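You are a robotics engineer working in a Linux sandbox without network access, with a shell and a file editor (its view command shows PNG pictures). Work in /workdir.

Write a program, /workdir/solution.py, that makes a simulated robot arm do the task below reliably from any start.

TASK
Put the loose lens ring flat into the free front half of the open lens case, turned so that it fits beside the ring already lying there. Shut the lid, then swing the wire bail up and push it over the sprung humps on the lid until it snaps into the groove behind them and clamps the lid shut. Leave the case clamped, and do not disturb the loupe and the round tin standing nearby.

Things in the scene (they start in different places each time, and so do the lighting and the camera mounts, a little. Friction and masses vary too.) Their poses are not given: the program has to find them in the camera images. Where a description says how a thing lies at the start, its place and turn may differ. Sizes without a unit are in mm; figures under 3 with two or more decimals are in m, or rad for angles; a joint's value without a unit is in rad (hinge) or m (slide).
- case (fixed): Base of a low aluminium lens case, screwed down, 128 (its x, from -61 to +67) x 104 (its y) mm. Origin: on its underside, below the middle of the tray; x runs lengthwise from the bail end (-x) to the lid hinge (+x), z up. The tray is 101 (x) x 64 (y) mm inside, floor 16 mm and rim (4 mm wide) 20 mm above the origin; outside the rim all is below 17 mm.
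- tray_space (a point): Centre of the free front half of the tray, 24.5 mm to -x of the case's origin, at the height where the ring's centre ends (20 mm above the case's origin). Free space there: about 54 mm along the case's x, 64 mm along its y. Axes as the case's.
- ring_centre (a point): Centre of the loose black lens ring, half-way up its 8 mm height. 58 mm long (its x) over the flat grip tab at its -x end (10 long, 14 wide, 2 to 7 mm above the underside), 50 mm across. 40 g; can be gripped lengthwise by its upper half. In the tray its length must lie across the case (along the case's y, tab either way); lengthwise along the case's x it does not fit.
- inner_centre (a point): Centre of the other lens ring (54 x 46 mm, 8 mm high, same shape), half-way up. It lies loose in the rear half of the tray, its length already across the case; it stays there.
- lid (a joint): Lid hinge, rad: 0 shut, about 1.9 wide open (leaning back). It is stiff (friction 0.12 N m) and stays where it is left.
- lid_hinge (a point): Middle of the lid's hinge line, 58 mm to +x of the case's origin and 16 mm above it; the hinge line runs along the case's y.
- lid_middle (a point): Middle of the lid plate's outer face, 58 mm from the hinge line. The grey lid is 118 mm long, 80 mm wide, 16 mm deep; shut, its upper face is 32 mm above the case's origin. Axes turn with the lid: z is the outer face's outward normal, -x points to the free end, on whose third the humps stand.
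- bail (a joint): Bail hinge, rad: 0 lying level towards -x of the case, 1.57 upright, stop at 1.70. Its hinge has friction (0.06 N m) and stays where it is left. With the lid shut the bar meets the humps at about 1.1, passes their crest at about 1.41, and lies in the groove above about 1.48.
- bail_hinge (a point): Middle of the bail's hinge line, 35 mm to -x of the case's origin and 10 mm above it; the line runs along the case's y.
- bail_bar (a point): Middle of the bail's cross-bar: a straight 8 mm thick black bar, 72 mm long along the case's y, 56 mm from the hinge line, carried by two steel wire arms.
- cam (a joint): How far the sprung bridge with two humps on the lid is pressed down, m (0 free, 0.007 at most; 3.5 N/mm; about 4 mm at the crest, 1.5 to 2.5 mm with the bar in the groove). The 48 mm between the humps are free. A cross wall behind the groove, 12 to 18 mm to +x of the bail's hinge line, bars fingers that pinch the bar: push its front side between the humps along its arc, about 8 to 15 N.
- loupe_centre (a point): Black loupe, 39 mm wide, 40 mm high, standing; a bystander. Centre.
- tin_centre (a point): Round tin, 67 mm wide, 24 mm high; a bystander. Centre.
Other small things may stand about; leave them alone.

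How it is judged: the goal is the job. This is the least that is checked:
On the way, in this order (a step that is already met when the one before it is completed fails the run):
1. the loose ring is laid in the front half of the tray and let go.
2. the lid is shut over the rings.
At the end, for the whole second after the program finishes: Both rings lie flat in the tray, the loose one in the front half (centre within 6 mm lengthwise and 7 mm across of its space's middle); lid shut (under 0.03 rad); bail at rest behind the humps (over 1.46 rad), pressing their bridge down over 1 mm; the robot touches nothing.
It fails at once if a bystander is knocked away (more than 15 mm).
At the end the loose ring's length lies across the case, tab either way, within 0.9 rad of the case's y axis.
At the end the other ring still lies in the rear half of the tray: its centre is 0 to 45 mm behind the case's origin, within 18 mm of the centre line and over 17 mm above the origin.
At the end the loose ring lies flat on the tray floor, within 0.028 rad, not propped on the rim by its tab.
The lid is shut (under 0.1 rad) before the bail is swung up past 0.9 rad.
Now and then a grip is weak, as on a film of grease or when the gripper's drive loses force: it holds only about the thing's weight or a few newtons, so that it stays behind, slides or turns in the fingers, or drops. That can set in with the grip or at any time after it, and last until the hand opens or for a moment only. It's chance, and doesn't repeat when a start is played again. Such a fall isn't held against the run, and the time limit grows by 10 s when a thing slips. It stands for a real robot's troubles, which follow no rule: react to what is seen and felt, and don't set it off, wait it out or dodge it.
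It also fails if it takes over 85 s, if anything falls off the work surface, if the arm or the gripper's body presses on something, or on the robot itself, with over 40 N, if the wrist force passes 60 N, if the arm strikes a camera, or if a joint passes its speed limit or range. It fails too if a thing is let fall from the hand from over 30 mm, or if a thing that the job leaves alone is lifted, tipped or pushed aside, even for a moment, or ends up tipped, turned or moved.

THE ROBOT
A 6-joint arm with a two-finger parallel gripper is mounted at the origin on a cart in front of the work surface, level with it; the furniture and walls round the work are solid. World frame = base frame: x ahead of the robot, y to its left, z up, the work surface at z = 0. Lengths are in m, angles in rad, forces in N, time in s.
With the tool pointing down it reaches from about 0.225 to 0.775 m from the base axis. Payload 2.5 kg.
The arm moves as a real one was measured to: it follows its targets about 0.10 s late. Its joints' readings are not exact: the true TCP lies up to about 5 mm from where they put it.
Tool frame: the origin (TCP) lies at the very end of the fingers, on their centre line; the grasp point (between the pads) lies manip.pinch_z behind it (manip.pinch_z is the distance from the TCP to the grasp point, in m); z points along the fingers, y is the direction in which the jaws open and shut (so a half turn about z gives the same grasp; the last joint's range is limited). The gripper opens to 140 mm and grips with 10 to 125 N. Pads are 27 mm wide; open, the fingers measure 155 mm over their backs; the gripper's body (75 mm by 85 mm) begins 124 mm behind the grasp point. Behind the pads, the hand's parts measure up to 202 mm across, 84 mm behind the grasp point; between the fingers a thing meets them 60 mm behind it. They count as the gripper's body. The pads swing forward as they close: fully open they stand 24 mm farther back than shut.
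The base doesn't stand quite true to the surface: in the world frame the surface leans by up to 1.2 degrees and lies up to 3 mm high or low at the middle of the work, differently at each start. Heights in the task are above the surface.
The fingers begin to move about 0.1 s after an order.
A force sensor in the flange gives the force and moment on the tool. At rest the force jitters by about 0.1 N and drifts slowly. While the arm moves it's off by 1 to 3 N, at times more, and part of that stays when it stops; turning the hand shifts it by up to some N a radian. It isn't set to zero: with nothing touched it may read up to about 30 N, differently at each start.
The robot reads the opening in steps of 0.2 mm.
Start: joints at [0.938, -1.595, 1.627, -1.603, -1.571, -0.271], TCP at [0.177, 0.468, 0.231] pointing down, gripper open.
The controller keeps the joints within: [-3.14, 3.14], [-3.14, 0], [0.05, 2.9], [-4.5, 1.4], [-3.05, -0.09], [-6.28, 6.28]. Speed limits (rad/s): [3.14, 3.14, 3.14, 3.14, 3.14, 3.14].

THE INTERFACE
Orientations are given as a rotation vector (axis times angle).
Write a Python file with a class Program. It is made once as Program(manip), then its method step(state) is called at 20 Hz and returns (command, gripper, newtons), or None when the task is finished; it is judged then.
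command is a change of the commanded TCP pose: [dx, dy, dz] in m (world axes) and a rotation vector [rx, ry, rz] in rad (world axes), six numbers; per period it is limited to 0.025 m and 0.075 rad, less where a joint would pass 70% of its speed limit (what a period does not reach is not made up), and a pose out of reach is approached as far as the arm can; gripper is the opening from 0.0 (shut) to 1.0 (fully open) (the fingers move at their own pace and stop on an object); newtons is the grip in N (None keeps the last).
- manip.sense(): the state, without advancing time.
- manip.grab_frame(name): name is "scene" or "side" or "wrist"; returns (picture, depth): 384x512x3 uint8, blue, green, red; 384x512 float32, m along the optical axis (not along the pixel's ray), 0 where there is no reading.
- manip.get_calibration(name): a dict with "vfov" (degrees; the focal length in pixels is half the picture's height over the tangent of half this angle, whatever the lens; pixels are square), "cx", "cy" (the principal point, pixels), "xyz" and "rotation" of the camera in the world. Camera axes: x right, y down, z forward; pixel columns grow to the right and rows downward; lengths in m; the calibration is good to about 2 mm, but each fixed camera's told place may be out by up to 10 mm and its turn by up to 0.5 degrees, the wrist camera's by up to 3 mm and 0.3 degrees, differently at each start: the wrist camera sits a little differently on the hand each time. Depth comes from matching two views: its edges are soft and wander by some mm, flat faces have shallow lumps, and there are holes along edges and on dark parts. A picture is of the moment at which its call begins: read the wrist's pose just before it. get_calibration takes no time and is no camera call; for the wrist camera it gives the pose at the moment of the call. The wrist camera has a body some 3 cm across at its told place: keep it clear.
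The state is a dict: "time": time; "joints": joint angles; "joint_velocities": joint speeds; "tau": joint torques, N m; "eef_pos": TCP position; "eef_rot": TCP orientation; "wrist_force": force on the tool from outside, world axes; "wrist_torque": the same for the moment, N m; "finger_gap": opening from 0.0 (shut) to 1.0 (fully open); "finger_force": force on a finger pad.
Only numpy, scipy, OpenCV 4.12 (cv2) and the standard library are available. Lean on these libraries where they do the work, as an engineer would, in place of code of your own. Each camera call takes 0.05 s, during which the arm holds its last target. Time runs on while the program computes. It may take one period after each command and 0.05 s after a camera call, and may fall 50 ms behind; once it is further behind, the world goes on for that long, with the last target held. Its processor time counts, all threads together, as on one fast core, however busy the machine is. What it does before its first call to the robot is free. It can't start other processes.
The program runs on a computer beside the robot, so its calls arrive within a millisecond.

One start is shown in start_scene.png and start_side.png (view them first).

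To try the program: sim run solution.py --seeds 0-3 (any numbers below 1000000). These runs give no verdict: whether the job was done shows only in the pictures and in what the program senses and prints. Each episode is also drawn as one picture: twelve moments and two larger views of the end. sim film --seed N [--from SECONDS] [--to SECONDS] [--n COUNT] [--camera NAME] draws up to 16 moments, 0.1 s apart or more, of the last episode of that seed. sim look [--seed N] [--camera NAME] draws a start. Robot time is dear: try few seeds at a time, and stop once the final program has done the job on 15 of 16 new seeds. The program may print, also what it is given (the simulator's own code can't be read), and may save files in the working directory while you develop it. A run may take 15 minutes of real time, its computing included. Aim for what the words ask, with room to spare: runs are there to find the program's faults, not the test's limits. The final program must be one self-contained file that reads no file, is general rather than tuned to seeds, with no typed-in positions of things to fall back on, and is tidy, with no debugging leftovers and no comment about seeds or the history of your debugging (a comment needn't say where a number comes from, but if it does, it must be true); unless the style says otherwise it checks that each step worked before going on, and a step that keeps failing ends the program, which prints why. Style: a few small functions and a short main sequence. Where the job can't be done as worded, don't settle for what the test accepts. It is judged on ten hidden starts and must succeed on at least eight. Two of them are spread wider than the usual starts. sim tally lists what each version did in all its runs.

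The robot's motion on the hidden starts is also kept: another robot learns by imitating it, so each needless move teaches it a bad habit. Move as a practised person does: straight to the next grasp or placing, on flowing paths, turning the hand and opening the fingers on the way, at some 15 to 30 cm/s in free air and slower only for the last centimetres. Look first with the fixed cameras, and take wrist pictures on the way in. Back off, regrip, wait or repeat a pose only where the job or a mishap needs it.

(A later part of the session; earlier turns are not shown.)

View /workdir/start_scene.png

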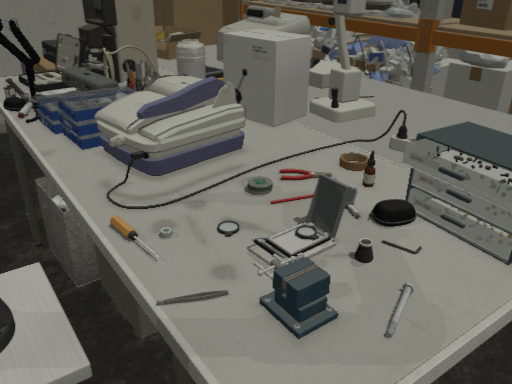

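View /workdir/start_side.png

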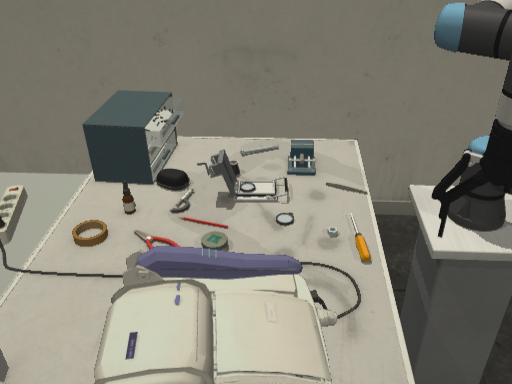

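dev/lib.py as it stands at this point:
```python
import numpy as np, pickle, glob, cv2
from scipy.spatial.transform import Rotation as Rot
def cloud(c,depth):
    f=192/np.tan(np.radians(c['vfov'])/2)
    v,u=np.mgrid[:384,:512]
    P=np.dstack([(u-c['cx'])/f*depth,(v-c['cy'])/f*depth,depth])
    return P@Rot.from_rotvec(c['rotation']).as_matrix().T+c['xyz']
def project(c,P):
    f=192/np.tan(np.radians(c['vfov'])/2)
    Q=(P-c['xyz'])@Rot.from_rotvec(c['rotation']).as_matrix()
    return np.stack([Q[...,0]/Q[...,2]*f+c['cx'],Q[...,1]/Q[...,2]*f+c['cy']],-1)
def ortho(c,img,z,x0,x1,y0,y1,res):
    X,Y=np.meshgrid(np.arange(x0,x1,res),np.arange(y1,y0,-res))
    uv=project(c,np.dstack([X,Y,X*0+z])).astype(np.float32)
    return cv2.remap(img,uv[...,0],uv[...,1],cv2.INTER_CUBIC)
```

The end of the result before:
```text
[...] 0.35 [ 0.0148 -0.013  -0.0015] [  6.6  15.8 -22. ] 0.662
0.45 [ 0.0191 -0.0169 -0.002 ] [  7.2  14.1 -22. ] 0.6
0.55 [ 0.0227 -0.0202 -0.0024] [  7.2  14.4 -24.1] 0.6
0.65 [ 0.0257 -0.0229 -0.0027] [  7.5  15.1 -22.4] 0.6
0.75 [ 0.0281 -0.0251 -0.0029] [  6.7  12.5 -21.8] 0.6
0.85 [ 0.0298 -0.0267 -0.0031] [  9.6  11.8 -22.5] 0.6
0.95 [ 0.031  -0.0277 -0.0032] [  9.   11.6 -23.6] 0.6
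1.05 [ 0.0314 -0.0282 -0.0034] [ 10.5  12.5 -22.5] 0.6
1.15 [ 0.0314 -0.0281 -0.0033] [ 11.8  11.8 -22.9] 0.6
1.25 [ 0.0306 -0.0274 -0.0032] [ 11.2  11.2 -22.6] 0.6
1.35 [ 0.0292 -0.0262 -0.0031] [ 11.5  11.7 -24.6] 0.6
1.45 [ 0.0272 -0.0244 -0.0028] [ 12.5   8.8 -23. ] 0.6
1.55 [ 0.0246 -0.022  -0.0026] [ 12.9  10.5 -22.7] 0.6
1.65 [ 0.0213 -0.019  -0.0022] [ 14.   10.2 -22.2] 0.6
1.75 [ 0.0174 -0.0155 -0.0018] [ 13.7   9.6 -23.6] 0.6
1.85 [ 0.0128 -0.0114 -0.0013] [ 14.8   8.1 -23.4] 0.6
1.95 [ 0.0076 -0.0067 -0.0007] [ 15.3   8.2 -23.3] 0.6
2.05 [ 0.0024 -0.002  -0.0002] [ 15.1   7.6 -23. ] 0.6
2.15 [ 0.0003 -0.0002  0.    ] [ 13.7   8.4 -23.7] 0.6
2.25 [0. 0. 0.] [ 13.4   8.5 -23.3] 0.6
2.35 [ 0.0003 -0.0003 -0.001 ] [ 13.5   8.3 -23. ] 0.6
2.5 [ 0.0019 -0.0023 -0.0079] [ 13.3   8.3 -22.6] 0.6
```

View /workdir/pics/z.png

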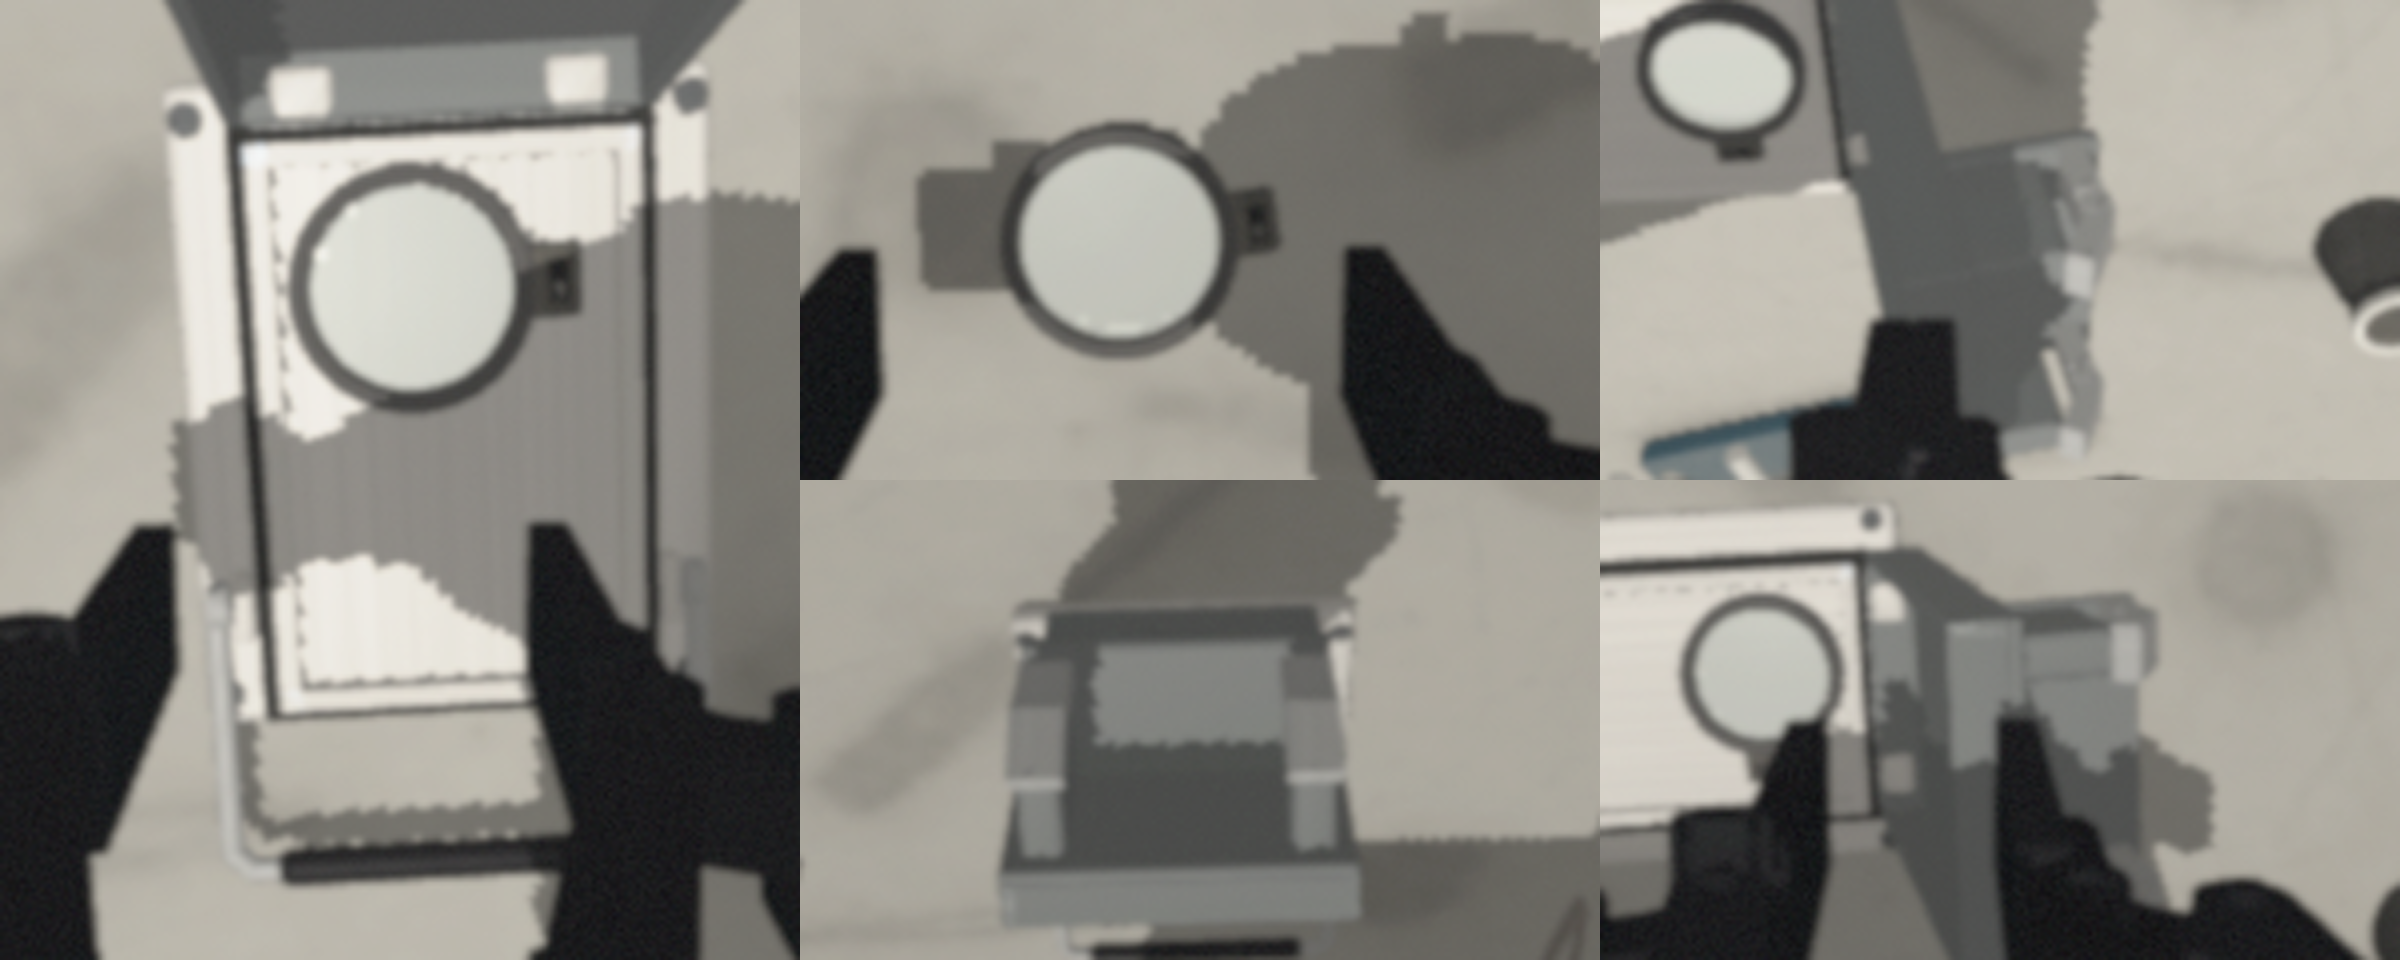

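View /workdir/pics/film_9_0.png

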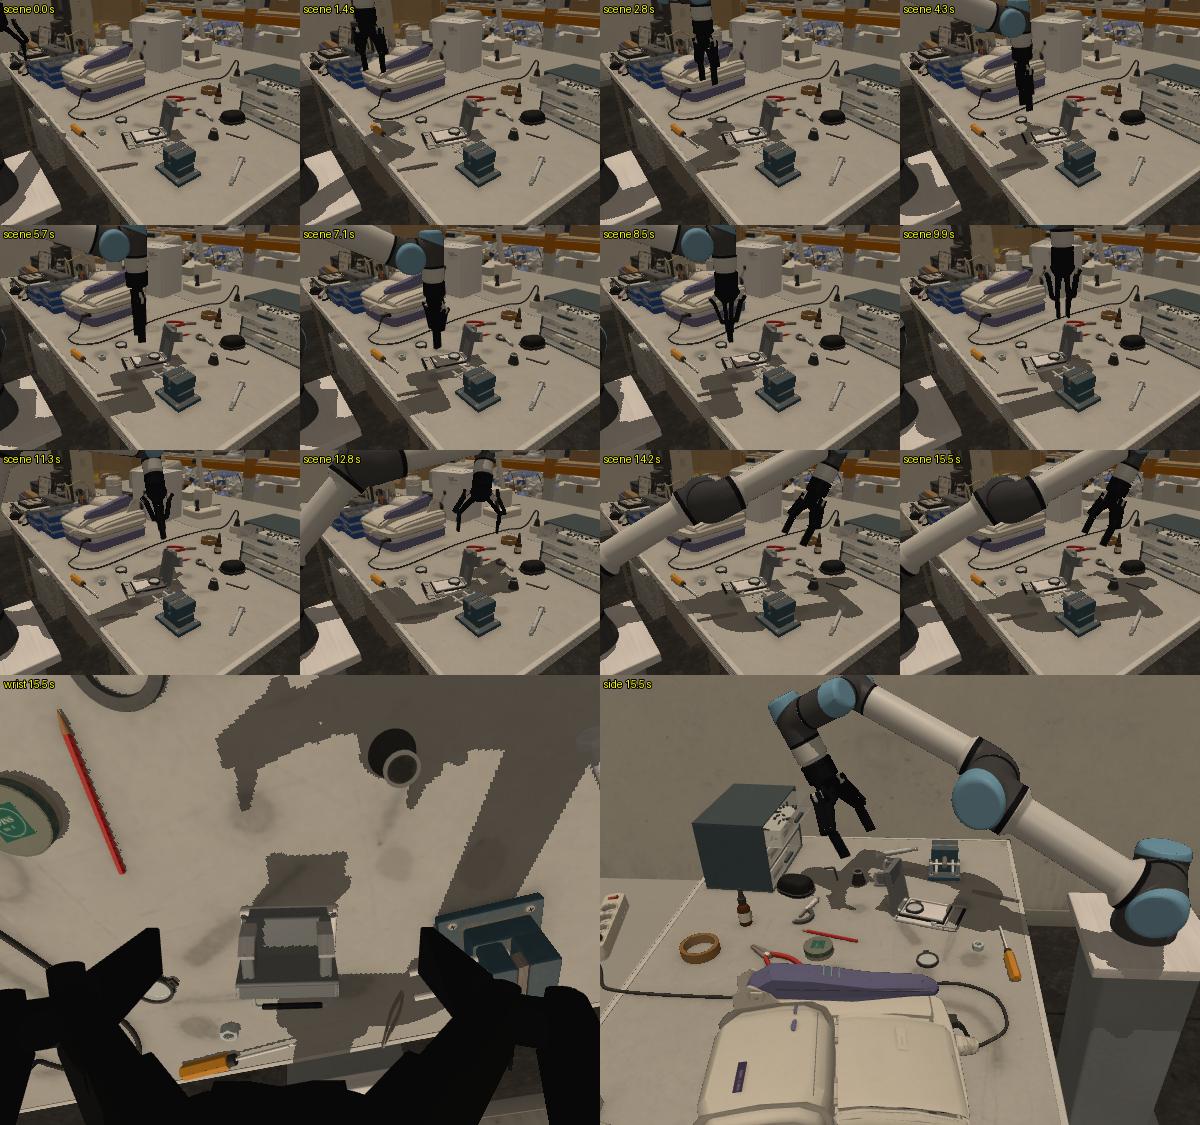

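```bash
cd /workdir; cat > dev/v5.py <<'E'
from lib import *
from scipy.ndimage import map_coordinates as mc
from scipy.optimize import minimize
np.set_printoptions(linewidth=200,suppress=True,precision=1)
log,fr=pickle.load(open('data/w0.pkl','rb'))
def plane(P):
    Q=P[(abs(P[:,2])<.015)]
    for t in(.008,.004,.002,.0015):
        A=np.c_[Q[:,0],Q[:,1],np.ones(len(Q))]
        if t==.008:k=np.ones(len(Q),bool)
        w=np.linalg.lstsq(A[k],Q[k,2],rcond=None)[0];r=Q[:,2]-A@w;k=abs(r)<t
    return w
def frame(w,x,y,a):
    n=np.array([-w[0],-w[1],1]);n/=np.linalg.norm(n);ex=np.array([np.cos(a),np.sin(a),0]);ex-=n*(n@ex);ex/=np.linalg.norm(ex)
    return np.c_[ex,np.cross(n,ex),n],np.array([x,y,w@[x,y,1]])
def rect(a,b):
    t=np.linspace(-1,1,40)
    return np.r_[np.c_[t*a,t*0+b],np.c_[t*a,t*0-b],np.c_[t*0+a,t*b],np.c_[t*0-a,t*b]]
out=[];out2=[]
for i in (3,4,5,6,8,7):
    st,c,im,dp=fr[i];C=cloud(c,dp);w=plane(C[dp>0]);H=np.clip(C[...,2]-(C[...,0]*w[0]+C[...,1]*w[1]+w[2]),0.015,.021);H[dp==0]=.016
    def samp(I,R,o,pts,z):
        uv=project(c,np.c_[pts,np.full(len(pts),z)]@R.T+o);return mc(I,uv[:,::-1].T,order=1)
    def cost(q):
        R,o=frame(w,*q)
        return -1000*(samp(H,R,o,rect(.0525,.034),.02).mean()-.5*samp(H,R,o,rect(.0475,.029),.016).mean()-.5*samp(H,R,o,rect(.0575,.039),.016).mean())
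    if i<7:
        best=min(((cost((x,y,a)),x,y,a) for x in np.arange(.51,.55,.003) for y in np.arange(-.03,.01,.003) for a in(-.33,-.28)))
        q=minimize(cost,best[1:],method='Nelder-Mead').x
        print(i,q*1000,cost(q))
    R,o=frame(w,*q)
    X,Y=np.meshgrid(np.arange(-.11,.08,.00025),np.arange(.06,-.06,-.00025))
    uv=project(c,np.dstack([X,Y,X*0+.018])@R.T+o).astype(np.float32)
    g=cv2.remap(im,uv[...,0],uv[...,1],1);L=(C-o)@R
    h=cv2.remap(L[...,2].astype(np.float32),uv[...,0],uv[...,1],0)
    hh=cv2.applyColorMap(np.clip(h/.028*255,0,255).astype(np.uint8),cv2.COLORMAP_TURBO)
    if i in(3,4,5):
        out.append(np.hstack([g,hh]))
        print('y prof',np.arange(60,-60,-1)[5:35]);print(np.median(h[::4,480:520],1)[5:35]*1000);print(np.median(g[::4,480:520,1],1)[5:35])
        print(np.median(h[::4,480:520],1)[::-1][4:34]*1000);print(np.median(g[::4,480:520,1],1)[::-1][4:34])
        print('x prof',np.arange(-110,80)[10:70]);print(np.median(h[200:280,::4],0)[10:70]*1000);print(np.median(g[200:280,::4,1],0)[10:70])
        print('x prof',np.arange(-110,80)[155:175]);print(np.median(h[130:170,::4],0)[155:175]*1000);print(np.median(g[130:170,::4,1],0)[155:175])
    if i in(3,6,8,7):
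        P=L[dp>0];P=P[(abs(P[:,1])<.042)&(P[:,2]<.15)];I=np.zeros((640,760,3),np.uint8)
        for p in P:
            u,v=int((p[0]-.0)*4000),int(620-p[2]*4000)
            if 0<=u<760 and 0<=v<640:I[v-1:v+1,u-1:u+1]=(0,255,0) if abs(p[1])<.02 else (0,0,255)
        I[20::40]=80;I[:,::40]=80;out2.append(I)
cv2.imwrite('pics/z.png',np.vstack(out));cv2.imwrite('pics/z2.png',np.vstack([np.hstack(out2[:2]),np.hstack(out2[2:])]))
E
python3 dev/v5.py
```

View /workdir/pics/z.png

View /workdir/pics/z2.png

```text
3 [ 524.4  -23.7 -285.1] -3.2304074051460567
y prof [55 54 53 52 51 50 49 48 47 46 45 44 43 42 41 40 39 38 37 36 35 34 33 32 31 30 29 28 27 26]
[-0.2 -0.2 -0.2 -0.2  1.9  5.7  8.2  9.3  9.9 10.2  9.4 10.1 10.2  9.8 10.2 11.7 14.6 15.7 16.8 18.1 19.1 19.7 19.  17.6 15.9 16.  16.1 17.1 18.8 22.7]
[154.  155.  155.  155.  163.  183.  206.  219.  223.5 223.  222.  223.  224.  223.  213.  177.  112.   68.5  96.  161.  208.  221.  211.5 193.  190.  205.  215.5 200.5 179.5 133. ]
[ 0.6  0.2 -0.2  0.5  1.9  6.9  8.8  9.5  9.5  9.9 10.  10.4 10.1 10.7 12.2 14.5 15.9 16.8 19.6 19.5 19.9 20.2 19.2 17.8 16.1 16.2 15.6 16.3 16.8 16.5]
[ 82.   82.   82.   82.   84.   91.   99.  106.  108.  108.  108.  108.  109.  108.  102.   81.   51.   40.   59.5  85.  100.  102.  101.  101.  103.  105.  105.  104.  104.  105. ]
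x prof [-100  -99  -98  -97  -96  -95  -94  -93  -92  -91  -90  -89  -88  -87  -86  -85  -84  -83  -82  -81  -80  -79  -78  -77  -76  -75  -74  -73  -72  -71  -70  -69  -68  -67  -66  -65  -64  -63  -62
  -61  -60  -59  -58  -57  -56  -55  -54  -53  -52  -51  -50  -49  -48  -47  -46  -45  -44  -43  -42  -41]
[ 0.5 -0.1 -0.  -0.3  1.   4.3 11.7 16.2 17.7 18.7 18.4 17.7 17.1 15.7 12.6  5.6  1.3 -0.3 -0.5  0.   0.   0.1  0.2 -0.1  0.2  0.   0.4 -0.1 -0.3 -0.  -0.1 -0.1 -0.  -0.1 -0.2 -0.2  0.1  0.2  0.
 -0.2 -0.   2.7 10.2 14.7 16.8 19.2 19.9 19.6 19.5 18.  16.9 16.3 15.8 16.  15.7 16.  16.3 15.9 15.9 16.1]
[159.  159.  159.  158.  153.  135.   97.   57.   36.   32.   29.   25.   22.   29.   48.   68.   78.   81.   83.   91.  112.5 137.5 153.  158.  160.  160.  161.  161.  161.  161.  161.  160.  159.
 159.  159.  159.  159.  159.  159.  159.  156.  142.5 112.   95.  127.  174.5 201.5 202.  180.  161.  177.  205.5 218.  220.  220.  220.  220.  220.  220.  220. ]
x prof [45 46 47 48 49 50 51 52 53 54 55 56 57 58 59 60 61 62 63 64]
[16.6 15.8 15.8 16.2 15.5 16.5 17.5 19.1 19.9 18.1 16.4 16.6 16.9 18.4 18.7 19.  19.  18.7 18.9 18.6]
[216.  225.5 227.5 227.  225.  221.  220.  221.  212.5 171.  103.   57.   74.  110.5 159.5 199.5 213.5 217.5 219.5 220.5]
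4 [ 523.5  -24.4 -280.3] -3.3225703702042044
y prof [55 54 53 52 51 50 49 48 47 46 45 44 43 42 41 40 39 38 37 36 35 34 33 32 31 30 29 28 27 26]
[ 0.1 -0.  -0.1  0.2  3.1  8.3  9.5 10.1  9.7  9.8 10.   9.3 10.1 10.3 10.2 13.3 15.7 16.5 17.  19.3 19.6 19.5 19.7 18.  16.4 16.3 16.4 16.4 18.6 22.6]
[158.  159.  159.5 159.  165.  189.  214.  224.  226.  225.  224.  225.  226.  224.5 209.5 151.   72.   54.  117.5 194.  224.  225.  210.  192.  212.5 225.  228.  221.  183.5 119.5]
[  0.   -0.3  -0.1  -0.2   0.7   3.3   7.4   8.8  10.   10.1  10.2  10.   10.5  10.3  10.6  12.1  14.5 144.9  17.5  19.   20.4  20.7  19.8  17.   16.1  15.7  15.9  16.3  16.   16.3]
[ 84.  84.  84.  83.  84.  86.  95. 104. 109. 110. 110. 110. 111. 111. 110.  99.  63.  32.  45.  82. 101. 105. 103. 101. 103. 106. 107. 106. 106. 107.]
x prof [-100  -99  -98  -97  -96  -95  -94  -93  -92  -91  -90  -89  -88  -87  -86  -85  -84  -83  -82  -81  -80  -79  -78  -77  -76  -75  -74  -73  -72  -71  -70  -69  -68  -67  -66  -65  -64  -63  -62
  -61  -60  -59  -58  -57  -56  -55  -54  -53  -52  -51  -50  -49  -48  -47  -46  -45  -44  -43  -42  -41]
[-0.1  0.3 -0.3  0.1  0.1  0.6  3.  11.1 17.4 18.2 18.3 18.2 17.8 17.1 15.8 11.6  3.9  0.4 -0.  -0.   0.2  0.   0.2 -0.2  0.2 -0.1 -0.1  0.2  0.  -0.4 -0.   0.1 -0.  -0.1 -0.1  0.1 -0.2 -0.1  0.3
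 -0.2  0.1  0.3  2.7  9.4 15.7 19.3 19.7 20.3 20.  19.2 17.7 16.4 15.8 15.9 16.2 16.4 16.  16.1 16.2 16.3]
[161.  161.  161.  162.  162.  159.5 143.   95.5  47.   31.   32.   30.   24.   20.   24.5  50.   76.5  84.5  83.   82.   82.   84.   97.5 127.5 153.  162.  163.  163.  164.  165.  164.  164.  164.
 163.  163.  163.  163.  162.  162.  162.5 162.  161.  150.  114.   95.  150.  198.  210.  200.  163.  140.5 177.  211.  220.  220.  220.  220.  220.  220.  220. ]
x prof [45 46 47 48 49 50 51 52 53 54 55 56 57 58 59 60 61 62 63 64]
[17.9 17.2 16.6 16.1 16.1 16.1 16.5 18.6 19.7 20.  18.7 16.7 16.1 16.4 17.2 18.4 18.7 18.8 18.8 19.1]
[191.5 223.  229.5 230.5 232.  231.  226.5 226.  227.  220.  170.5  81.   52.5  84.5 120.  172.  213.  220.  221.5 222.5]
5 [ 524.5  -26.1 -291.5] -2.9184633867258247
y prof [55 54 53 52 51 50 49 48 47 46 45 44 43 42 41 40 39 38 37 36 35 34 33 32 31 30 29 28 27 26]
[ 0.5  1.   3.6  7.5  8.9  9.7  9.8  9.6 10.8  9.6  9.9  9.6 10.1 10.2 11.7 14.5 15.8 16.5 16.4 16.8 19.2 20.2 20.  19.6 17.3 16.4 16.  16.4 16.2 17.7]
[142.  140.  144.  163.  179.5 190.  196.  196.  195.  196.  198.  199.  195.  183.  140.   75.5  38.   38.   72.  130.  174.  190.  190.5 187.  187.  193.  195.  192.  176.  136. ]
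[ 0.7  0.8  0.7  0.4  0.  -0.2  0.   2.9  6.7  9.4  9.9 10.3 10.   9.9  9.9 11.7 13.6 16.1 18.4 19.9 19.8 19.5 19.3 17.7 16.5 15.8 15.9 15.8 16.4 16.2]
[149.  149.  149.  149.  149.  149.  146.  136.  126.  125.5 127.5 122.5 113.5 108.5 112.  110.5  86.   60.   66.   85.   92.   92.   90.   88.   92.5  94.   95.   94.   96.  108.5]
x prof [-100  -99  -98  -97  -96  -95  -94  -93  -92  -91  -90  -89  -88  -87  -86  -85  -84  -83  -82  -81  -80  -79  -78  -77  -76  -75  -74  -73  -72  -71  -70  -69  -68  -67  -66  -65  -64  -63  -62
  -61  -60  -59  -58  -57  -56  -55  -54  -53  -52  -51  -50  -49  -48  -47  -46  -45  -44  -43  -42  -41]
[ -0.2   0.   -0.2   0.2   0.2   1.2   7.8  16.2  18.2  18.6  18.2  17.9  17.1  13.8   7.8   1.8   0.1  -0.3  -0.2   0.   -0.4  -0.1  -0.1  -0.    0.    0.2   1.   19.1  62.1  96.7  95.5  94.4  95.8
 103.6  95.6  77.4  77.   69.8  54.6  76.5  84.3  74.   95.8 113.1 111.   91.7  51.4  63.8  24.4  19.9  17.3  16.3  16.3  16.1  15.9  16.1  16.1  16.   15.8  16.2]
[150.  150.  149.  149.  146.  133.  100.   55.   28.   23.   23.   22.   22.   33.   56.   83.  110.5 133.  144.  149.  149.  149.  150.  150.  149.  149.  148.  137.  111.   79.5  62.5  60.5  62.
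  64.   66.5  69.   73.5  78.   75.   61.   50.5  45.   35.5  22.   16.   22.5  41.5  62.5  79.5  90.5  96.   98.   99.  105.5 129.5 167.  191.5 198.  199.  199. ]
x prof [45 46 47 48 49 50 51 52 53 54 55 56 57 58 59 60 61 62 63 64]
[21.  18.6 16.4 16.5 15.9 16.4 17.6 19.1 20.  20.3 19.7 18.8 16.9 17.  18.  18.8 18.8 18.7 19.1 19.1]
[125.5 157.5 179.  186.5 179.  160.5 141.5 154.5 177.  182.  165.  127.   90.   90.  107.5 137.  169.  184.  186.5 187.5]
6 [ 524.6  -26.6 -271.3] -2.9761855889898094
```

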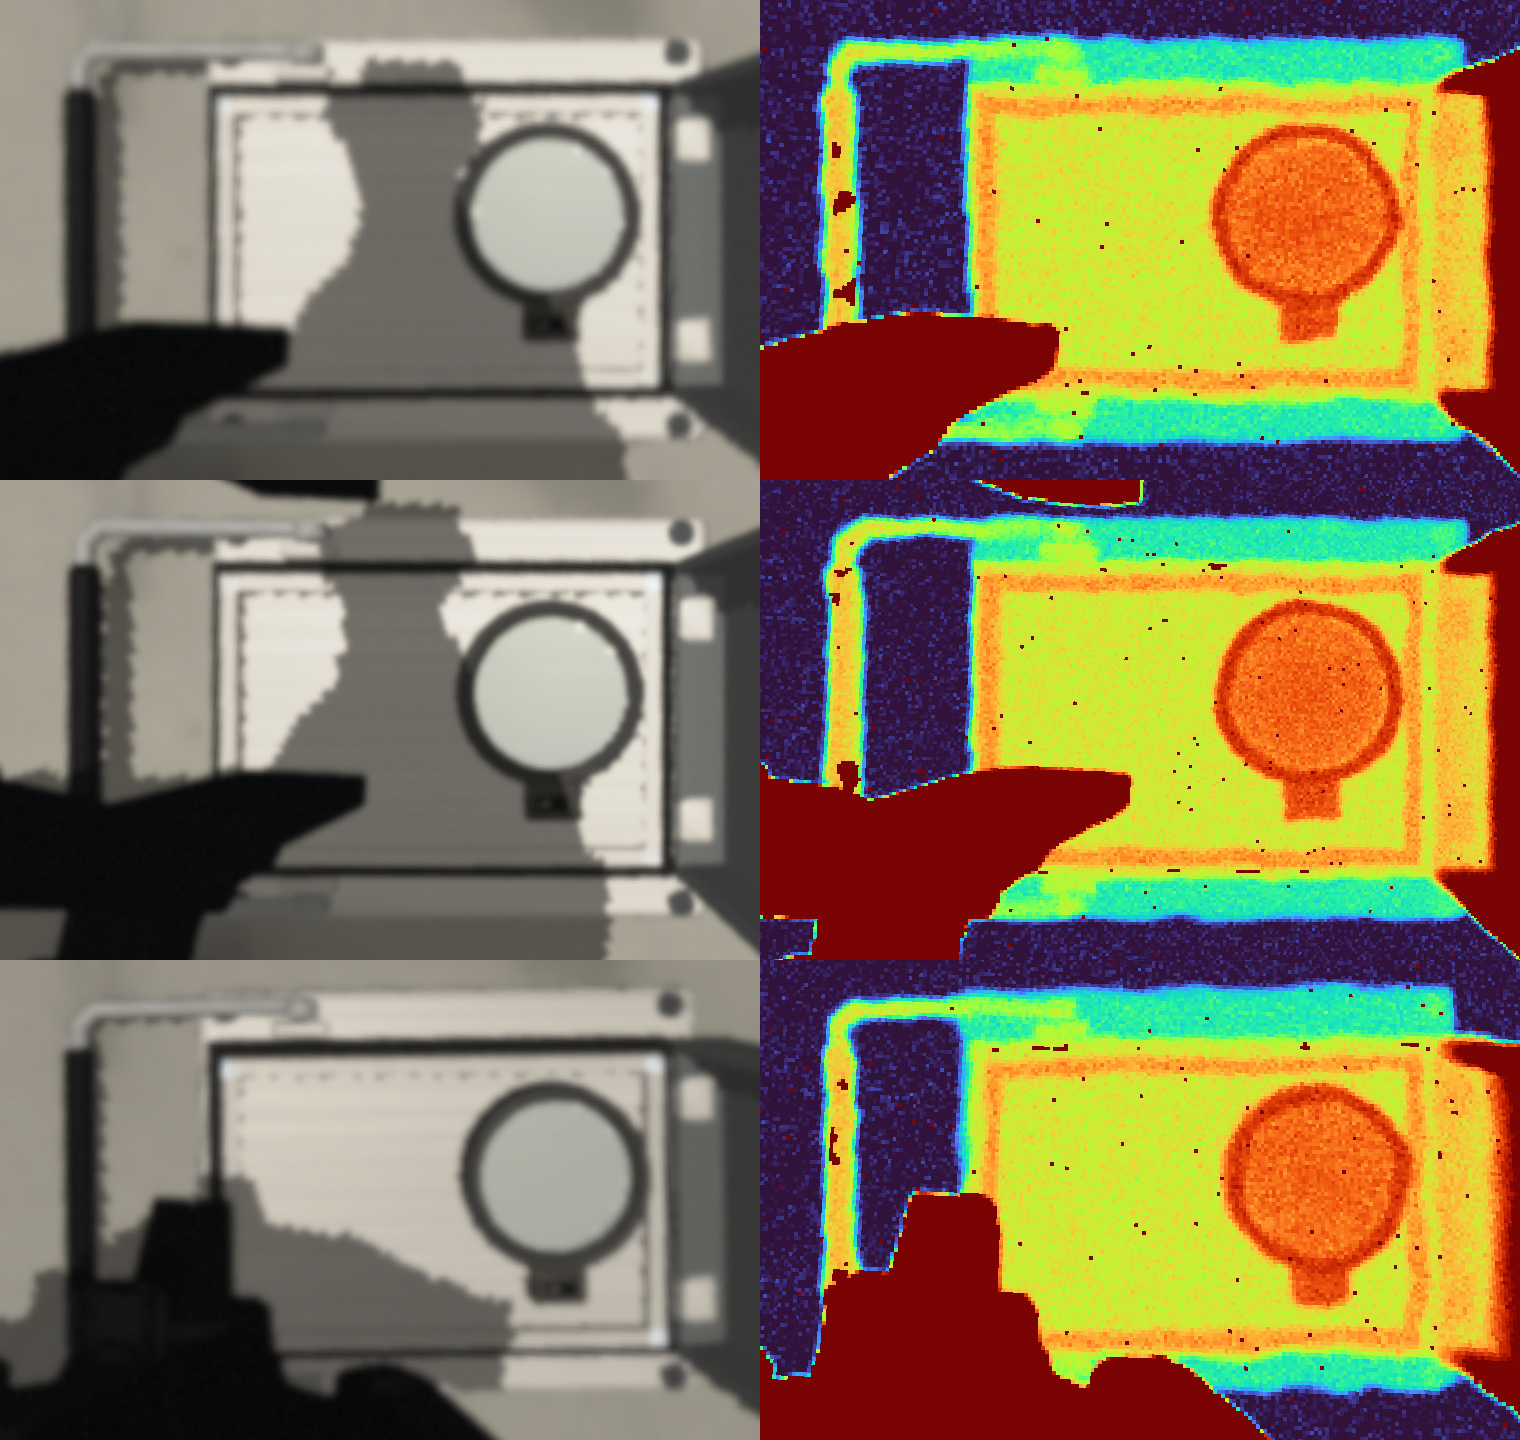

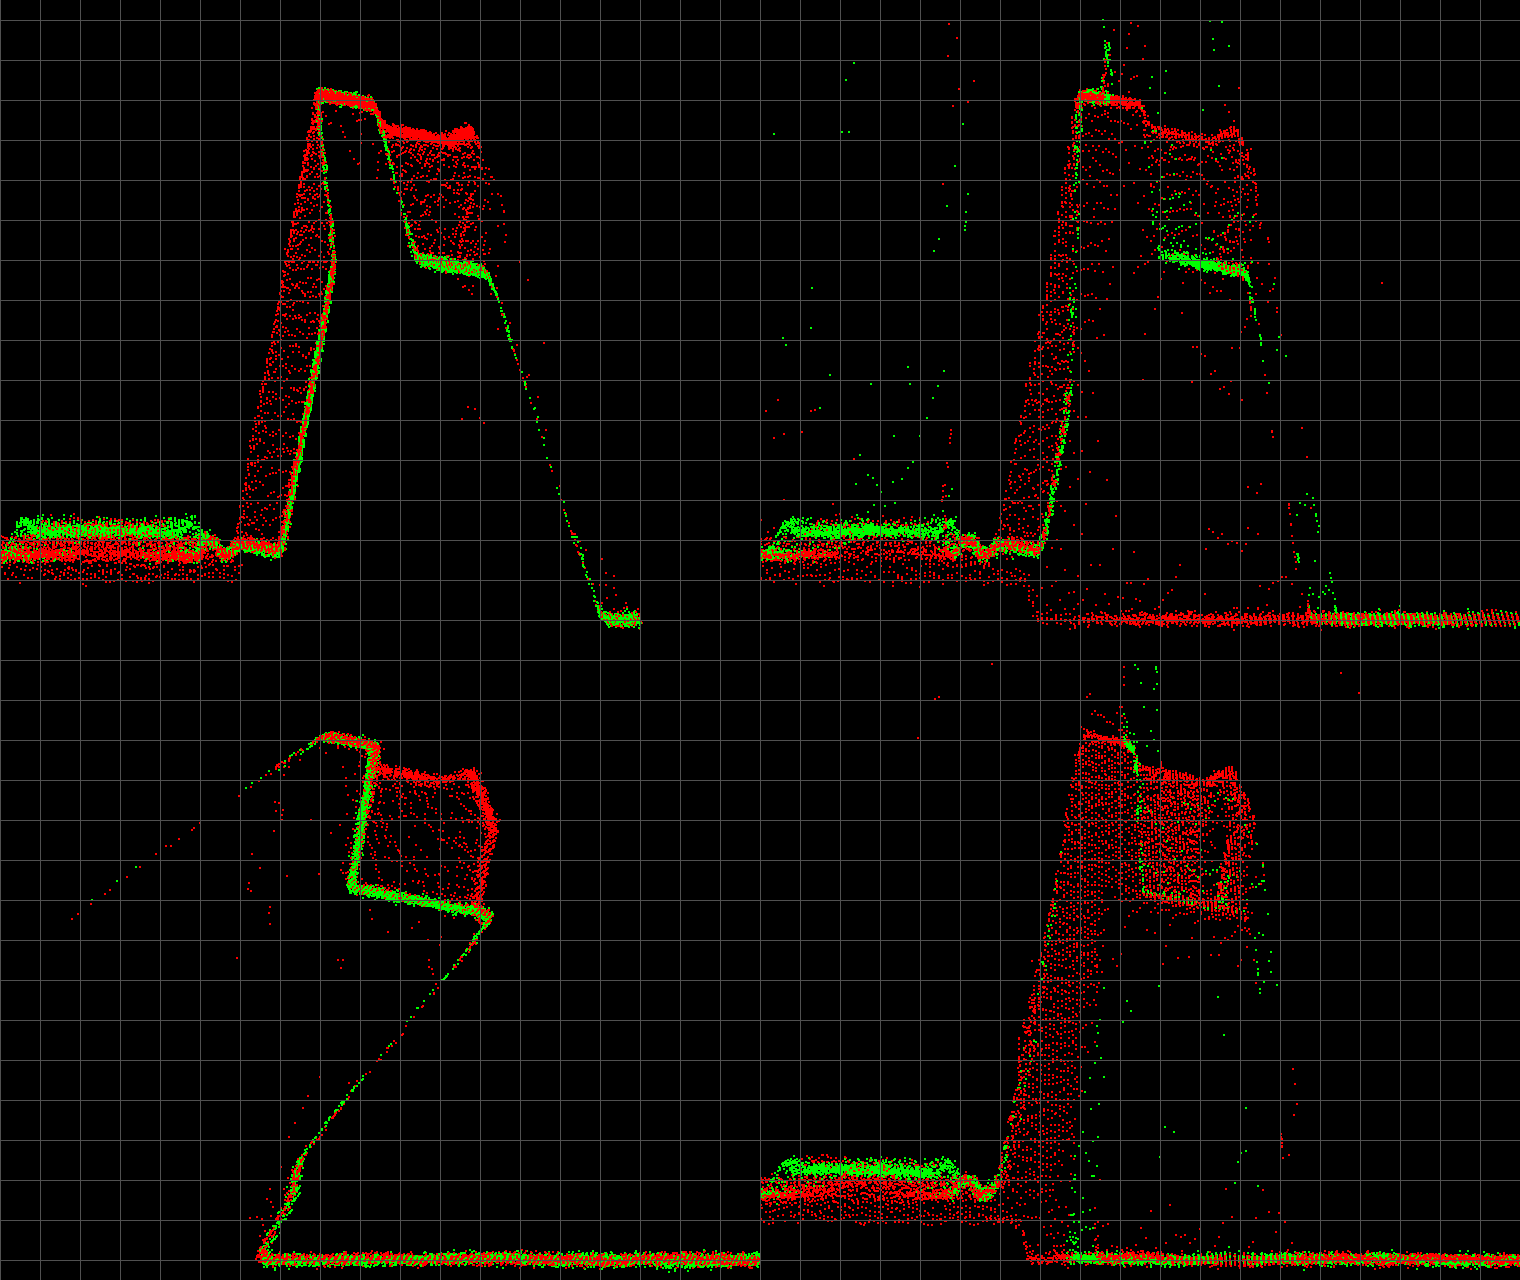

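```bash
cd /workdir; cat > dev/v6.py <<'E'
from lib import *
from scipy.ndimage import map_coordinates as mc
from scipy.optimize import minimize
np.set_printoptions(linewidth=200,suppress=True,precision=2)
log,fr=pickle.load(open('data/w0.pkl','rb'))
def cal(st,c,im):
    g=cv2.GaussianBlur(np.minimum(im[...,1],70).astype(np.float32),(0,0),.7);R=Rot.from_rotvec(st['eef_rot']);gap=st['finger_gap']*.14
    back=.1-np.sqrt(.01-(gap/2-.005)**2)
    x=np.linspace(-.009,.011,12);y=np.linspace(.0015,.005,6);P=[];N=[]
    for s in(-1,1):
        P+=[np.c_[x,x*0+s*gap/2,x*0-back],np.c_[y*0+.0135,s*(gap/2+y),y*0-back]];N+=[np.tile([0,-s,0],(12,1)),np.tile([1,0,0],(6,1))]
    P=np.vstack(P);N=np.vstack(N)*.0007
    def S(Q):return mc(g,project(c,R.apply(Q)+st['eef_pos'])[:,::-1].T,order=3,prefilter=False)
    f=lambda q:-(S(P+N+q/1000)-S(P-N+q/1000)).mean()
    b=min((f(np.array([a,b,d])),a,b,d) for a in range(-5,6) for b in range(-5,6) for d in(-4,0,4))
    r=minimize(f,np.array(b[1:])+.01,method='Powell');print(round(gap,4),r.x,round(r.fun,1),R.inv().apply(c['xyz']-st['eef_pos'])*1000)
for st,c,im,dp in fr: cal(st,c,im)
D=[pickle.load(open('data/s%d.pkl'%k,'rb')) for k in range(8)]
for d in D: cal(d['state'],*d['wrist'][:2])
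H=np.full((200,200),-0.02)
for c,im,dp in [D[0]['scene'],D[0]['side'],fr[1][1:]]:
    P=cloud(c,dp)[dp>(0.26)]
    i=((0.6-P[:,1])/.005).astype(int);j=((P[:,0]-.1)/.005).astype(int);ok=(i>=0)&(i<200)&(j>=0)&(j<200)
    np.maximum.at(H,(i[ok],j[ok]),P[ok,2])
I=cv2.resize(cv2.applyColorMap(np.clip((H)/.25*255,0,255).astype(np.uint8),cv2.COLORMAP_TURBO),(1000,1000),interpolation=0);I[::100]=255;I[:,::100]=255
cv2.imwrite('pics/z.png',I)
print((H[30:70:2,50:110:3]*1000).astype(int))
E
python3 dev/v6.py
```

View /workdir/pics/z.png

```text
0.1399 [-1.77  0.74 -3.95] -28.9 [  68.8     5.46 -224.44]
0.084 [-1.48 -0.04 -5.35] -35.9 [  68.8     5.46 -224.44]
0.077 [-1.29 -0.03 -5.88] -36.9 [  68.8     5.46 -224.44]
0.0587 [-0.5   0.35 -9.93] -39.2 [  68.8     5.46 -224.44]
0.0587 [-0.73  0.2  -9.09] -38.4 [  68.8     5.46 -224.44]
0.0 [-2.02 -1.33 -4.09] -10.4 [  68.8     5.46 -224.44]
0.028 [ -0.2    0.3  -10.82] -30.2 [  68.8     5.46 -224.45]
0.0 [ 12.53   1.79 -58.73] -10.1 [  68.8     5.46 -224.44]
0.1399 [-1.77  0.15 -4.25] -41.8 [  68.8     5.46 -224.44]
0.1399 [-1.75  0.73 -3.95] -28.9 [  68.8     5.46 -224.44]
0.1399 [-0.64 -1.84 -3.98] -15.2 [  68.8     5.47 -224.44]
0.1399 [-2.56  0.7  -2.68] -30.8 [  68.8     5.47 -224.45]
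0.1399 [-0.28 -0.13 -4.1 ] -31.7 [  68.8     5.47 -224.44]
0.1399 [ 0.67  0.05 -0.93] -21.1 [  68.8     5.47 -224.44]
0.1399 [ 1.84  0.82 -2.09] -33.1 [  68.8     5.47 -224.45]
0.1399 [-0.58  0.88 -5.34] -33.2 [  68.8     5.46 -224.44]
0.1399 [-0.29 -0.79 -3.58] -33.9 [  68.8     5.47 -224.45]
[[ 20  22  22  21  21  15  25  51 126 104 185 189 191 212 215 193 218 198 227 231]
 [ 21  22  22  19  27   0  66  18 126 125 205 179 188 189 216 217 220 224 226 229]
 [ 20  11  22  22  19  43  68  84 125 116 207 212 213 213 213 210 208 185 164 -20]
 [ 18  22  21  10  13  46  73  88 116 124 203 208 204 209 159 -20 161 163 164 -20]
 [ 22  24  22  20  23  40  73  88 111 134 137 202 149 168 157 -20 160 163 165 162]
 [ 20  22  23  16  23  14  43  92  93 121 136 146 148 154 157 159 158 164 162 161]
 [ 20  21  23  24  20  18  17  19  20 120 126 145 148 153 153 158 158 153 152 157]
 [ 19  25  24   9  19  16  18  19  18 117 122 146 147 145 146 147 148 123  18  16]
 [ 19  96  19  18  18  15  18  20  21  17 119 130 115  16  17  18  19   8   8  17]
 [ 17   9 119  18  17  14  19  17  19  15   9  18  20  17  18   8  19  17  18  17]
 [ 21  22  17   9  17  15  17   9  17   9  17  19  17  18  19  20   9  18  17  16]
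 [ 22  17  18  17  16  16  18  18  20   8  15  18   8  19  18  17  19  18  17  16]
 [ 22  18  18  49  14  16  18  18  18  16  18   8  17  17  18  18  18   9  16  16]
 [ 21  -3  17  15  15  18  19  17  17  17  18  17  19  17  18  16  18   8   8  16]
 [ 23  19  17  46  17  17  18  17  18  21  16  16  19  20  19  18  17   8   8  86]
 [ 19  20  16  16  17 119  17  17  17  18  19  16  16  18   8  18  19  15   9  16]
 [ 18  -1  16  16  17  41  17  18  17  15  17  15  17  18   7   8  18  13  16   7]
 [ -6  22  18  18  16  17  18  19  17  16  13  18  17  18  20  17  17  17   7  17]
 [ 10  19  19  18  38  42  19   8  16  15  14  16  17  19  18   7  18  17  18  14]
 [ 18  16  20  53  75  18  18 127  16  14  15   7  18  20   8  20  19  20  19  19]]
```

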